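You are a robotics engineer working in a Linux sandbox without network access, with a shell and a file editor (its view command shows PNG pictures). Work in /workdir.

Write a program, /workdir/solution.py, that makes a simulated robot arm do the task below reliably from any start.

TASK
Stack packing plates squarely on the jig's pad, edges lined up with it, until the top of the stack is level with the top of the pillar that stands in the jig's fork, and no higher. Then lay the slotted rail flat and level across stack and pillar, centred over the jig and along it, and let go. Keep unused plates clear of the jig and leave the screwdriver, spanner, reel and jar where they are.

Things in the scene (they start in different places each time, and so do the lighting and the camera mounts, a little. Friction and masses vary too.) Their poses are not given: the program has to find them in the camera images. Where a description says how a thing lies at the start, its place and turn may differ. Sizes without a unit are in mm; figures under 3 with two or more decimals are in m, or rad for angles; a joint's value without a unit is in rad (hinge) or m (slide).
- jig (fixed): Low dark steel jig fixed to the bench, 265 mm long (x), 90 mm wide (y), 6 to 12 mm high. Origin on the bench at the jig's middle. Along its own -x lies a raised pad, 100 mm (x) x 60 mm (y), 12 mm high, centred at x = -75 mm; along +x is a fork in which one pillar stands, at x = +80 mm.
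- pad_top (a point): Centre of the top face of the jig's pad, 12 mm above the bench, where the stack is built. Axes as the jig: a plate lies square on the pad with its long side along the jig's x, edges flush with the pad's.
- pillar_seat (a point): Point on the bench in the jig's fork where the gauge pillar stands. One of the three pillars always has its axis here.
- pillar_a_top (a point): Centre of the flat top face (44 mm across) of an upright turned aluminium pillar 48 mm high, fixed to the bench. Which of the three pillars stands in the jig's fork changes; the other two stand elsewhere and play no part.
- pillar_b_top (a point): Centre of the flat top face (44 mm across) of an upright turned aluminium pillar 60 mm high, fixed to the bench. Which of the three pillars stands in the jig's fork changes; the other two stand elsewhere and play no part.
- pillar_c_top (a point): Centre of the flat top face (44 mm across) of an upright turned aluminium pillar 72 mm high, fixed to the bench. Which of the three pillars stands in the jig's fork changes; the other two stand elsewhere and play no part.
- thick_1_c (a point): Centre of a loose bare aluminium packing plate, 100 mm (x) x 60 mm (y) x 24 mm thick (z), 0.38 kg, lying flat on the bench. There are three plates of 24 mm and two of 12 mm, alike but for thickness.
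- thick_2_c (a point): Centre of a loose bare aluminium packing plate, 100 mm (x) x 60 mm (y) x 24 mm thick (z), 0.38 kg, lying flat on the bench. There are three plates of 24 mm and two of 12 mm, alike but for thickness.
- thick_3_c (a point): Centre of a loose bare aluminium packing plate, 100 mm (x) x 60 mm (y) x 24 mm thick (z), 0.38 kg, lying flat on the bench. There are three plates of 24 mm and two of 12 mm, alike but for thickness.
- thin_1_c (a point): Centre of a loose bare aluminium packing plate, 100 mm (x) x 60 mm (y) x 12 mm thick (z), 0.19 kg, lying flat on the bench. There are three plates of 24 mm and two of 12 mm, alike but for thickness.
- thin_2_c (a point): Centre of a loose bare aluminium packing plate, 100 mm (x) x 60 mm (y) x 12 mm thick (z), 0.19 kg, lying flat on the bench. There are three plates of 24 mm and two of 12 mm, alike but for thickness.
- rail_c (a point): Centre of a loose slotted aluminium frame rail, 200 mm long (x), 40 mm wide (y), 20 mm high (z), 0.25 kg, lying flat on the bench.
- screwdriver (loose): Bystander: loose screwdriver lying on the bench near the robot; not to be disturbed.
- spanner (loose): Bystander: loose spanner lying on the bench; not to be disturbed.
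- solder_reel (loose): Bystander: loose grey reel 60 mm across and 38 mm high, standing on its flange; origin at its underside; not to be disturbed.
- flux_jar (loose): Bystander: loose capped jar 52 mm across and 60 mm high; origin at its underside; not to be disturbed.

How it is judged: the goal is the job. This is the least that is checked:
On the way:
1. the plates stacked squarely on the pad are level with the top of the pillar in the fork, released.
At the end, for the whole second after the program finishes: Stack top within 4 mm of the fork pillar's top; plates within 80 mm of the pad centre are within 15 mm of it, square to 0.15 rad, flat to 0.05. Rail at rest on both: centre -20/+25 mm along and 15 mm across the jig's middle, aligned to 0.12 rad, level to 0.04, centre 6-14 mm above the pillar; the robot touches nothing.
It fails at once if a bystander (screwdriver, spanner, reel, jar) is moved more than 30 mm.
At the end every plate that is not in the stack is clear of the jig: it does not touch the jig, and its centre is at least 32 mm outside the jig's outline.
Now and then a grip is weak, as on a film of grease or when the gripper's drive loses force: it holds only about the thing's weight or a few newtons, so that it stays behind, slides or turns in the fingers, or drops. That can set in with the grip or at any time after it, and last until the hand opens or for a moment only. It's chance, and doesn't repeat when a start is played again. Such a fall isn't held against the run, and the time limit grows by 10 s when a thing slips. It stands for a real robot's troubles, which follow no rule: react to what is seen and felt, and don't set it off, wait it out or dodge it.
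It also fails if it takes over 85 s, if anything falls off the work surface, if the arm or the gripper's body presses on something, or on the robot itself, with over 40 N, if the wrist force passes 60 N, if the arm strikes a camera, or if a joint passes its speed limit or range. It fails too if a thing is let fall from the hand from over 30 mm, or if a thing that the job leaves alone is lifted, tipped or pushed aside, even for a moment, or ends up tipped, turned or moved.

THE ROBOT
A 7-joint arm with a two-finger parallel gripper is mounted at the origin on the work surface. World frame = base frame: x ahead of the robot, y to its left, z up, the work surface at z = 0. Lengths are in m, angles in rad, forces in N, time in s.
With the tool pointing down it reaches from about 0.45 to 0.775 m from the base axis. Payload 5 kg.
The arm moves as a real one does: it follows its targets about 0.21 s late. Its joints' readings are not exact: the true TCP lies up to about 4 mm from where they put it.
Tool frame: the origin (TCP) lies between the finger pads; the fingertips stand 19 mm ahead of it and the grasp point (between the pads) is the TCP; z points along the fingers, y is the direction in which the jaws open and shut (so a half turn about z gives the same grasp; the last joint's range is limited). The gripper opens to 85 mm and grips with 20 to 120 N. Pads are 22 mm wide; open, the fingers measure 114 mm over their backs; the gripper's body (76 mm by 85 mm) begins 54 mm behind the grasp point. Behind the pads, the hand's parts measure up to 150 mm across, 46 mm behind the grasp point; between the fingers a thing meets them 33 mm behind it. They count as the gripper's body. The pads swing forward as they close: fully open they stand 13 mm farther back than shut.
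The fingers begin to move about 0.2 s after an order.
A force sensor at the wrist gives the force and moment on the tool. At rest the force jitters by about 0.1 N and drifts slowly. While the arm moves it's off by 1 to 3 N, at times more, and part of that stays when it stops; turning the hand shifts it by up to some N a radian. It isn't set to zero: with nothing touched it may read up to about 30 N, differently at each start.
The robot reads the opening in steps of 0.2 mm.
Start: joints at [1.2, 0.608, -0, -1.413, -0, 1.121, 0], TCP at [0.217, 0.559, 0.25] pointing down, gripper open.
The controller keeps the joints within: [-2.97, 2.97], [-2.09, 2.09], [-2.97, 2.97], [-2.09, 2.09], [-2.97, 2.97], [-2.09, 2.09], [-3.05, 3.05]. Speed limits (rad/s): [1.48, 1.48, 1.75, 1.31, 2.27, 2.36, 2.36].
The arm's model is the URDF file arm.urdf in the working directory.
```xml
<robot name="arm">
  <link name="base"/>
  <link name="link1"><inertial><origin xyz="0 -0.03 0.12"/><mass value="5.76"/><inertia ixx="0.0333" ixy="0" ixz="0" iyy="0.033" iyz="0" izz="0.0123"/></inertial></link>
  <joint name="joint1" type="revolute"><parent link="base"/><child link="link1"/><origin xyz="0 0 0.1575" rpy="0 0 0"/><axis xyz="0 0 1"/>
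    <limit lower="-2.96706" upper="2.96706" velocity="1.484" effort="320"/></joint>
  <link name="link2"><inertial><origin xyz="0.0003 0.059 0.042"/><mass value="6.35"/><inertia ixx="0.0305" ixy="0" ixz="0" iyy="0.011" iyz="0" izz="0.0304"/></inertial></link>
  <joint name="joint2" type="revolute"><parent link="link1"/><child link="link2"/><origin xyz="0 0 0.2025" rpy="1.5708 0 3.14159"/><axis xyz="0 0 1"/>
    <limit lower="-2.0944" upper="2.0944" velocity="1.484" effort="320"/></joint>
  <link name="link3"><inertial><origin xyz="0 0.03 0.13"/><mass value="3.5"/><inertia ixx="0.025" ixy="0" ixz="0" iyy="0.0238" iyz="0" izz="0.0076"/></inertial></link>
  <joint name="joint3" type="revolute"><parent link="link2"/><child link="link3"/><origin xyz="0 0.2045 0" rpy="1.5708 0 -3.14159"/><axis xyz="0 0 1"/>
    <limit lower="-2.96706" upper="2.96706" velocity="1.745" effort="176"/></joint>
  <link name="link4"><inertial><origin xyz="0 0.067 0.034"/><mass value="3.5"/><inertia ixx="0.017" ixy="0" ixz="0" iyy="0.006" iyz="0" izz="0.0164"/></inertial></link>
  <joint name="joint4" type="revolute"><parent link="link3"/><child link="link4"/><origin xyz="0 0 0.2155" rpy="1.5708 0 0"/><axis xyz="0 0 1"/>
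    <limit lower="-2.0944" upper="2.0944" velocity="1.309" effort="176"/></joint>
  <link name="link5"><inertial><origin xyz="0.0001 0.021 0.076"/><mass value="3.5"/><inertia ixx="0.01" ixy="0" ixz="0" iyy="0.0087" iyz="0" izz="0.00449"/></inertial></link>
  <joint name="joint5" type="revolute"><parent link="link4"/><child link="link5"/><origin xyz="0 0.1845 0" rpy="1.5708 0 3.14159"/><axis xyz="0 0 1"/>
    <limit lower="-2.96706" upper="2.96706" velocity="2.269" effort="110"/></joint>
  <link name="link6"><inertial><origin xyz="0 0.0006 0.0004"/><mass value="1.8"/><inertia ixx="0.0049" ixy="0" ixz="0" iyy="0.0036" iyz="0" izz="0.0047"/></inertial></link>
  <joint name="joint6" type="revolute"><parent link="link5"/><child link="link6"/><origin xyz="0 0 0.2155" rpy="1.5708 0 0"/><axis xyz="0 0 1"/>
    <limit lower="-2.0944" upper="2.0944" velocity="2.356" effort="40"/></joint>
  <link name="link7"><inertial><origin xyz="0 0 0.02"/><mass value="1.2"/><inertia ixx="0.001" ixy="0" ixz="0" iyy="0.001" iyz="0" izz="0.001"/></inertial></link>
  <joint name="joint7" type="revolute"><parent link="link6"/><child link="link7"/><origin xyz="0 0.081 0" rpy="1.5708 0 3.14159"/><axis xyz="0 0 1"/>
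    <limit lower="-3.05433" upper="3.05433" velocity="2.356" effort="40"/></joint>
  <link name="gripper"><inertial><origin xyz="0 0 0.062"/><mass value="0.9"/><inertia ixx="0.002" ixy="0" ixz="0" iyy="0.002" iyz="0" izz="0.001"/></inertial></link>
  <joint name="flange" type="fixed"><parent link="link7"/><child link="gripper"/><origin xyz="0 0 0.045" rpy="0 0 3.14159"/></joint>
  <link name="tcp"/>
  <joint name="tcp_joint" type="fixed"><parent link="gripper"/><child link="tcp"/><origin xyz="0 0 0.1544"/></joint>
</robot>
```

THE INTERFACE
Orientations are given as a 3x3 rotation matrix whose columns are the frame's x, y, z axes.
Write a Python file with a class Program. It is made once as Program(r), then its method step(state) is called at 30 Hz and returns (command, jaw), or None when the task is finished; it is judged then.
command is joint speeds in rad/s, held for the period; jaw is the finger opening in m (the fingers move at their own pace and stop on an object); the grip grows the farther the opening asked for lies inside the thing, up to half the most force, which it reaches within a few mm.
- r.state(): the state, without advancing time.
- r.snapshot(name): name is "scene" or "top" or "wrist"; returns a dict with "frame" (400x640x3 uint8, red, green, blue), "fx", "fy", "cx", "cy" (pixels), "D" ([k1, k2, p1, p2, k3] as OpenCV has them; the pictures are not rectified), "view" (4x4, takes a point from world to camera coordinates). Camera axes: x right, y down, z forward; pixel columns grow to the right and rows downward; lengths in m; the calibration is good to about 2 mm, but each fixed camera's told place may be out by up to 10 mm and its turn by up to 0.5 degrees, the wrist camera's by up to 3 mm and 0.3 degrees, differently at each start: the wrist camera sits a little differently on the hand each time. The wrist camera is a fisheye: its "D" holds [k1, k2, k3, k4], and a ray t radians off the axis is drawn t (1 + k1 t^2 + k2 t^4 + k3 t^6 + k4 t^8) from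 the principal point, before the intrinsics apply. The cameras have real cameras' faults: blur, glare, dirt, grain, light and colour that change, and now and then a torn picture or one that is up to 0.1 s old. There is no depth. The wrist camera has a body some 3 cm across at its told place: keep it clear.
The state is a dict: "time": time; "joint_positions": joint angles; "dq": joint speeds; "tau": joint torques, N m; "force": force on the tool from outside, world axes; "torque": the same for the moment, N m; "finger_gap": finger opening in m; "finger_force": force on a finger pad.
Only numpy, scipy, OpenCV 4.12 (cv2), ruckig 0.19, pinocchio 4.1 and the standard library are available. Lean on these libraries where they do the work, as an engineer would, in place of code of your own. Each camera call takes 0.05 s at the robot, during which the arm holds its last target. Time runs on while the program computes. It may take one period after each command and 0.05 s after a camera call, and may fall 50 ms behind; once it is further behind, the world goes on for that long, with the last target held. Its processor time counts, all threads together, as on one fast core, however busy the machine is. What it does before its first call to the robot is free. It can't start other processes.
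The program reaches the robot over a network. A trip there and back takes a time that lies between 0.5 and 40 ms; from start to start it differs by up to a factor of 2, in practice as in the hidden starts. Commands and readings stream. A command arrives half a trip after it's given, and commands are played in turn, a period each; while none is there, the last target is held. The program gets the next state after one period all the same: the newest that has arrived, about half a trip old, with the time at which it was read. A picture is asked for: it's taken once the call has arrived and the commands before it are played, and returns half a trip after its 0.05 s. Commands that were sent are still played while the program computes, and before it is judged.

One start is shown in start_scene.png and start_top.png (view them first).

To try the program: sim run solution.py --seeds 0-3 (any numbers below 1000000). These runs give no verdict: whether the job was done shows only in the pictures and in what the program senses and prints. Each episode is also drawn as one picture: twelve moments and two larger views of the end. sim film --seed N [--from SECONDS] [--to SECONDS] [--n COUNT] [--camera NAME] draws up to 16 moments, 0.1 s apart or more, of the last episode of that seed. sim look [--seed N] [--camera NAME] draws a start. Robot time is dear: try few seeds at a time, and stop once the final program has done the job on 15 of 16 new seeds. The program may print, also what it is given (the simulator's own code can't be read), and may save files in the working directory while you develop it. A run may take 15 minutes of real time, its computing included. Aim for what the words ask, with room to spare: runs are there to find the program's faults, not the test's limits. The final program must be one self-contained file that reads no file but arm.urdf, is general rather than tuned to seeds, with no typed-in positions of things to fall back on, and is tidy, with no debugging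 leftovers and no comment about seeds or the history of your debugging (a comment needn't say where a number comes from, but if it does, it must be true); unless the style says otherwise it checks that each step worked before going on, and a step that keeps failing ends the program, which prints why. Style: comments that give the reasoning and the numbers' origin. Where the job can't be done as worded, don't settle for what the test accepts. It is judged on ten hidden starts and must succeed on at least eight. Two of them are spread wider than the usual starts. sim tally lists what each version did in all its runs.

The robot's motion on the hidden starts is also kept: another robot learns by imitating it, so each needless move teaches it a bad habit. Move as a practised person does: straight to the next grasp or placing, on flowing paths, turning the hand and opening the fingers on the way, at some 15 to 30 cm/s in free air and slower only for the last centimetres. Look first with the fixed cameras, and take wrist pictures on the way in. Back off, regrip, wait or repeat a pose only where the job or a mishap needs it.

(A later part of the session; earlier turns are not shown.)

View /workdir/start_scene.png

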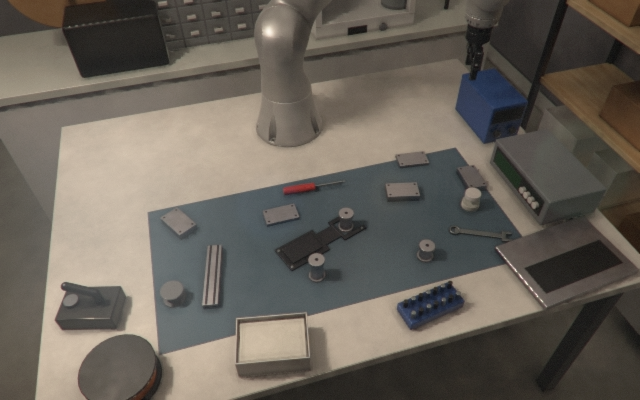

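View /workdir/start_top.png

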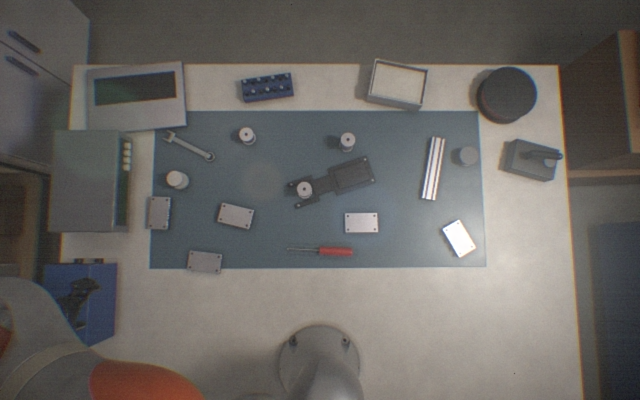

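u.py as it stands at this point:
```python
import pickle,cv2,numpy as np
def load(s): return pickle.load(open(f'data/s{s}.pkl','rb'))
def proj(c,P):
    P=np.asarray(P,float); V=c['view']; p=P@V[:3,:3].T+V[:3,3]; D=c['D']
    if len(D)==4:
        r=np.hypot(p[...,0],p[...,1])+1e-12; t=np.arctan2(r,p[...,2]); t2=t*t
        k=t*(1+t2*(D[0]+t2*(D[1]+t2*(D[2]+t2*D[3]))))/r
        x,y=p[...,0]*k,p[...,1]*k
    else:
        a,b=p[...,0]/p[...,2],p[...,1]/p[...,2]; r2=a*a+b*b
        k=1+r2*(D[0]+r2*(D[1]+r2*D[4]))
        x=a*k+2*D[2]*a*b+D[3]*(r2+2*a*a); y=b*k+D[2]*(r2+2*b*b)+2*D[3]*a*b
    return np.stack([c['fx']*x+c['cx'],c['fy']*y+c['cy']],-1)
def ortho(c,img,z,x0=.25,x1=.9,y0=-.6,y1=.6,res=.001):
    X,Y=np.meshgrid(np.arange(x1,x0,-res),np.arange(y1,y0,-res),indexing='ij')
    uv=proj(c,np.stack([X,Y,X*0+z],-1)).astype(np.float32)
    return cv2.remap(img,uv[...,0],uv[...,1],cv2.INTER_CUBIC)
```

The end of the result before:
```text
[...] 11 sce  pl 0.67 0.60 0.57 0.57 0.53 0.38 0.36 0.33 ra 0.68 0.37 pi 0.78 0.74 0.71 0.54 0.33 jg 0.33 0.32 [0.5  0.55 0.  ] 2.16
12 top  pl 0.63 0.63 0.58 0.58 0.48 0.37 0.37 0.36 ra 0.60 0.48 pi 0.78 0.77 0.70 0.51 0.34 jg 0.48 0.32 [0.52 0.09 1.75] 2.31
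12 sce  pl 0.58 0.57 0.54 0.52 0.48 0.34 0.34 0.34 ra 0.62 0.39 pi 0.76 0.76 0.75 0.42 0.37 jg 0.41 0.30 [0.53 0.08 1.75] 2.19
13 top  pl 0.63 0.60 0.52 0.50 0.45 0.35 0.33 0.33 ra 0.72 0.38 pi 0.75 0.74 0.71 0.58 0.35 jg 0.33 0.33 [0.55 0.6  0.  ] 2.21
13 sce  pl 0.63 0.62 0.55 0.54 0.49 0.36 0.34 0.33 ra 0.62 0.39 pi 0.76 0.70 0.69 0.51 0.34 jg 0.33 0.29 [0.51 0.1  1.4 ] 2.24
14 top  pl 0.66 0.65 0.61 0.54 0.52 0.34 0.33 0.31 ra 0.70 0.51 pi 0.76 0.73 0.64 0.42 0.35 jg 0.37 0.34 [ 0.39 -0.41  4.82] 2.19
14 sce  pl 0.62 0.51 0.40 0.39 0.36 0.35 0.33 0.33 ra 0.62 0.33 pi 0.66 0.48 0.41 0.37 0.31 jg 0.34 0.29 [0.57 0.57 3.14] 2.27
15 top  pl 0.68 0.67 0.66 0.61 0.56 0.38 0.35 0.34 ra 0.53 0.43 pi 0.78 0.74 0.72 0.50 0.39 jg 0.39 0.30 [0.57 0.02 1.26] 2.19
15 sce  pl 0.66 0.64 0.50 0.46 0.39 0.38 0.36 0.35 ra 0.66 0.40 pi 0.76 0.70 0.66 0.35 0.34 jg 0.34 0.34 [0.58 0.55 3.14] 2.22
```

```bash
cd /workdir; python3 -c "
import pickle,numpy as np
o=pickle.load(open('det.pkl','rb'))
for c in('top','scene'):
  for k in('pl','ra','pi','jg'): print(c,k,np.round(o[7,c,k][:5],3).tolist())
"
cat > t1.py <<'E'
import numpy as np, pickle, time, pinocchio as pin
from ruckig import *
class Program:
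    def __init__(s,r):
        s.r=r; s.m=pin.buildModelFromUrdf('arm.urdf'); s.d=s.m.createData(); s.f=s.m.getFrameId('tcp')
        s.g=s.run(); s.log=[]; s.pics=[]; s.jaw=.085
    def fk(s,q):
        pin.framesForwardKinematics(s.m,s.d,q); return s.d.oMf[s.f].copy()
    def ik(s,p):
        c,n=np.cos(p[3]),np.sin(p[3]); T=pin.SE3(np.array([[c,n,0],[n,-c,0],[0,0,-1.]]),np.array(p[:3])); q=s.q.copy(); J=[0,1,3,4,5,6]
        for i in range(3):
            e=pin.log6(s.fk(q).inverse()*T).vector
            q[J]+=np.linalg.solve(pin.computeFrameJacobian(s.m,s.d,q,s.f)[:,J],e)
        return q
    def step(s,st):
        s.st=st
        try: q=next(s.g)
        except StopIteration:
            pickle.dump((s.log,s.pics),open('data/t1.pkl','wb')); return None
        v=(q-s.q)*30; s.q=q; s.log.append((st,q,s.p.copy(),s.jaw)); return v,s.jaw
    def snap(s,c='wrist'):
        a=s.r.snapshot(c); s.pics.append((len(s.log),c,a,s.r.state()))
    def move(s,p,v=.25,snaps=()):
        o=Ruckig(4,1/30);i=InputParameter(4);out=OutputParameter(4)
        i.current_position=list(s.p);i.target_position=list(p);i.max_velocity=[v,v,v,1.2];i.max_acceleration=[.8,.8,.8,3];i.max_jerk=[6,6,6,20]
        k=0
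        while True:
            res=o.update(i,out);out.pass_to_input(i);s.p=np.array(out.new_position);k+=1
            if k in snaps: s.snap()
            yield s.ik(s.p)
            if res!=Result.Working: break
    def wait(s,t):
        for i in range(int(t*30)): yield s.q
    def run(s):
        s.q=s.st['joint_positions'].copy();T=s.fk(s.q);print(T)
        s.p=np.r_[T.translation,np.arctan2(T.rotation[1,0],T.rotation[0,0])]
        y0=s.p[3]
        near=lambda a:a+np.pi*np.round((s.p[3]-a)/np.pi)
        jy=1.40; jx=np.array([.52,.05]); u=np.array([np.cos(jy),np.sin(jy)])
        yield from s.move([*(jx-.075*u),.14,near(jy)],snaps=(20,40,50,60))
        yield from s.wait(.6); s.snap()
        yield from s.move([*(jx-.075*u),.06,near(jy)],snaps=(8,))
        yield from s.wait(.6); s.snap()
        yield from s.move([*(jx-.16*u),.06,near(jy)])
        yield from s.wait(.6); s.snap()
        P=PLATE; 
        yield from s.move([P[0],P[1],.12,near(P[2])])
        yield from s.wait(.5); s.snap()
        yield from s.move([P[0],P[1],.06,near(P[2])],snaps=(7,))
        yield from s.wait(.5); s.snap()
        yield from s.move([P[0],P[1],.026,near(P[2])],v=.05)
        yield from s.wait(.5); s.snap(); s.jaw=.04
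        yield from s.wait(1.2); s.snap()
        yield from s.move([P[0],P[1],.1,near(P[2])])
        yield from s.wait(.5); s.snap()
        yield from s.move([*(jx-.075*u),.1,near(jy)])
        yield from s.wait(.5); s.snap(); s.snap('top'); s.snap('scene')
        yield from s.move([*(jx-.075*u),.055,near(jy)])
        yield from s.wait(.5); s.snap()
        f0=s.st['force'][2]
        for i in range(120):
            s.p[2]-=.012/30
            if s.st['force'][2]-f0>8: break
            yield s.ik(s.p)
        yield from s.wait(.5); s.snap(); s.jaw=.08
        yield from s.wait(.8); s.snap()
        yield from s.move([*(jx-.075*u),.12,near(jy)])
        yield from s.wait(.5); s.snap()
E
```

```text
top pl [[0.475, -0.188, 2.618, 0.709], [0.335, 0.3, 1.571, 0.702], [0.605, 0.328, 0.209, 0.642], [0.468, 0.302, 0.419, 0.618], [0.462, -0.503, 0.838, 0.57]]
top ra [[0.658, -0.155, 2.932, 0.68], [0.532, 0.6, 0.0, 0.467]]
top pi [[0.54, 0.132, 0.0, 0.758], [0.705, -0.052, 0.0, 0.713], [0.698, 0.172, 0.0, 0.709], [0.565, 0.412, 0.0, 0.547], [0.662, -0.062, 0.0, 0.417]]
top jg [[0.525, 0.052, 1.396, 0.407], [0.332, 0.378, 1.606, 0.387]]
scene pl [[0.605, 0.338, 0.209, 0.698], [0.458, -0.175, 2.618, 0.662], [0.452, 0.318, 0.419, 0.603], [0.445, -0.49, 0.838, 0.527], [0.332, 0.312, 1.571, 0.493]]
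scene ra [[0.653, -0.147, 2.932, 0.7], [0.525, 0.59, 0.0, 0.382]]
scene pi [[0.71, -0.047, 0.0, 0.763], [0.692, 0.182, 0.0, 0.761], [0.52, 0.147, 0.0, 0.729], [0.56, 0.425, 0.0, 0.505], [0.578, 0.118, 0.0, 0.336]]
scene jg [[0.57, 0.555, 3.142, 0.34], [0.522, 0.33, 3.351, 0.324]]
```

```bash
cd /workdir; sed -i 's/PLATE;/[.466,-.181,2.618];/' t1.py; sim run t1.py --seeds 7; python3 - <<'E'
from u import *
log,pics=pickle.load(open('data/t1.pkl','rb'))
ims=[p[2]['frame'][...,::-1] for p in pics if p[1]=='wrist']
print(len(ims))
ims=[i[:,100:540] for i in ims]
while len(ims)%4: ims.append(ims[0]*0)
cv2.imwrite('a.png',np.vstack([np.hstack(ims[i:i+4]) for i in range(0,len(ims),4)]))
E
python3 -c "import matplotlib"
```

View /workdir/a.png

```text
seed 7: stopped at 19.34 s: the force at the wrist passed 60 N (19.34 s)
  peaks (forces smoothed over 0.04 s; joint_speed as a share of its limit): {'wrist_N': 62.65, 'joint_speed': 0.61}
  printed:
      R =
        0.362357     0.932039 -8.06968e-06
        0.932039    -0.362357 -1.12924e-05
    -1.34491e-05 -3.42938e-06           -1
      p =  0.21741 0.559209 0.250316
seed 7 drawn, picture: /workdir/pics/film_19_7.png
1 run
Traceback (most recent call last):
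  File "<stdin>", line 2, in <module>
FileNotFoundError: [Errno 2] No such file or directory: 'data/t1.pkl'
Traceback (most recent call last):
  File "<string>", line 1, in <module>
    import matplotlib
ModuleNotFoundError: No module named 'matplotlib'
```

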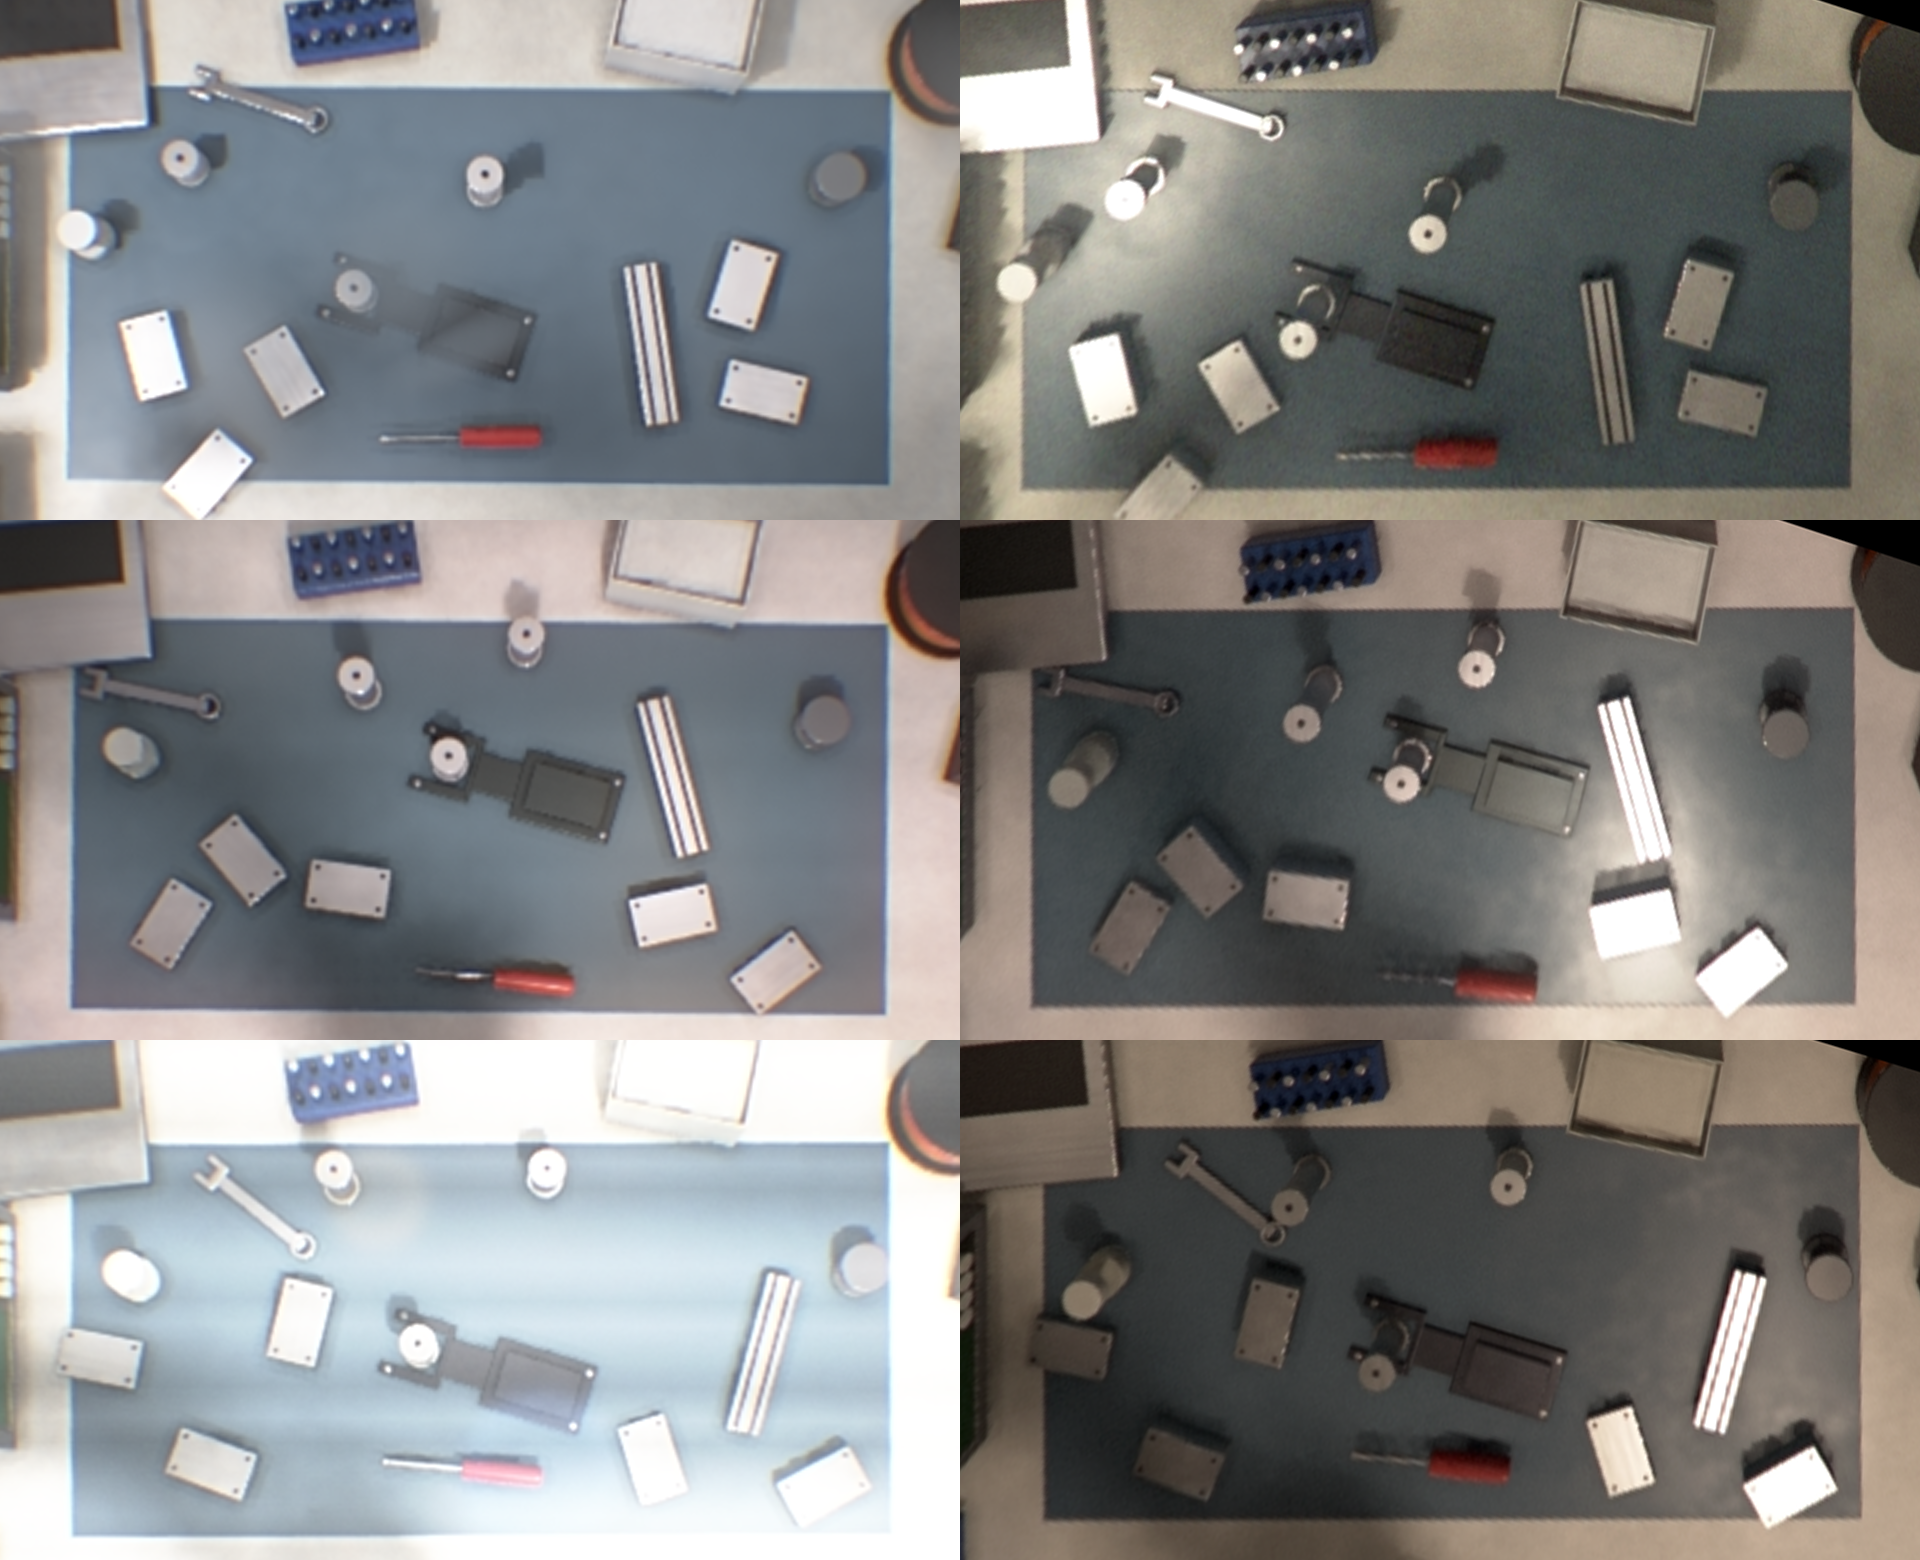

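```bash
cd /workdir; python3 - <<'E'
t=open('t1.py').read()
t=t.replace("        f0=s.st['force'][2]\n","        pickle.dump((s.log,s.pics),open('data/t1.pkl','wb'))\n        f0=s.st['force'][2]\n")
t=t.replace("for i in range(120):\n            s.p[2]-=.012/30\n            if s.st['force'][2]-f0>8: break","for i in range(180):\n            s.p[2]-=(.012 if s.p[2]>.046 else .004)/30\n            if s.st['force'][2]-f0>3: break")
open('t1.py','w').write(t)
E
sim run t1.py --seeds 7; python3 - <<'E'
from u import *
log,pics=pickle.load(open('data/t1.pkl','rb'))
ims=[p[2]['frame'][...,::-1] for p in pics if p[1]=='wrist']
print(len(ims))
ims=[i[:,100:540] for i in ims]
while len(ims)%4: ims.append(ims[0]*0)
cv2.imwrite('a.png',np.vstack([np.hstack(ims[i:i+4]) for i in range(0,len(ims),4)]))
E
```

View /workdir/a.png

```text
seed 7: ran (24.49 s)
  peaks (forces smoothed over 0.04 s; joint_speed as a share of its limit): {'wrist_N': 33.95, 'joint_speed': 0.61}
  printed:
      R =
        0.362357     0.932039 -8.06968e-06
        0.932039    -0.362357 -1.12924e-05
    -1.34491e-05 -3.42938e-06           -1
      p =  0.21741 0.559209 0.250316
seed 7 drawn, picture: /workdir/pics/film_20_7.png
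1 run
19
```

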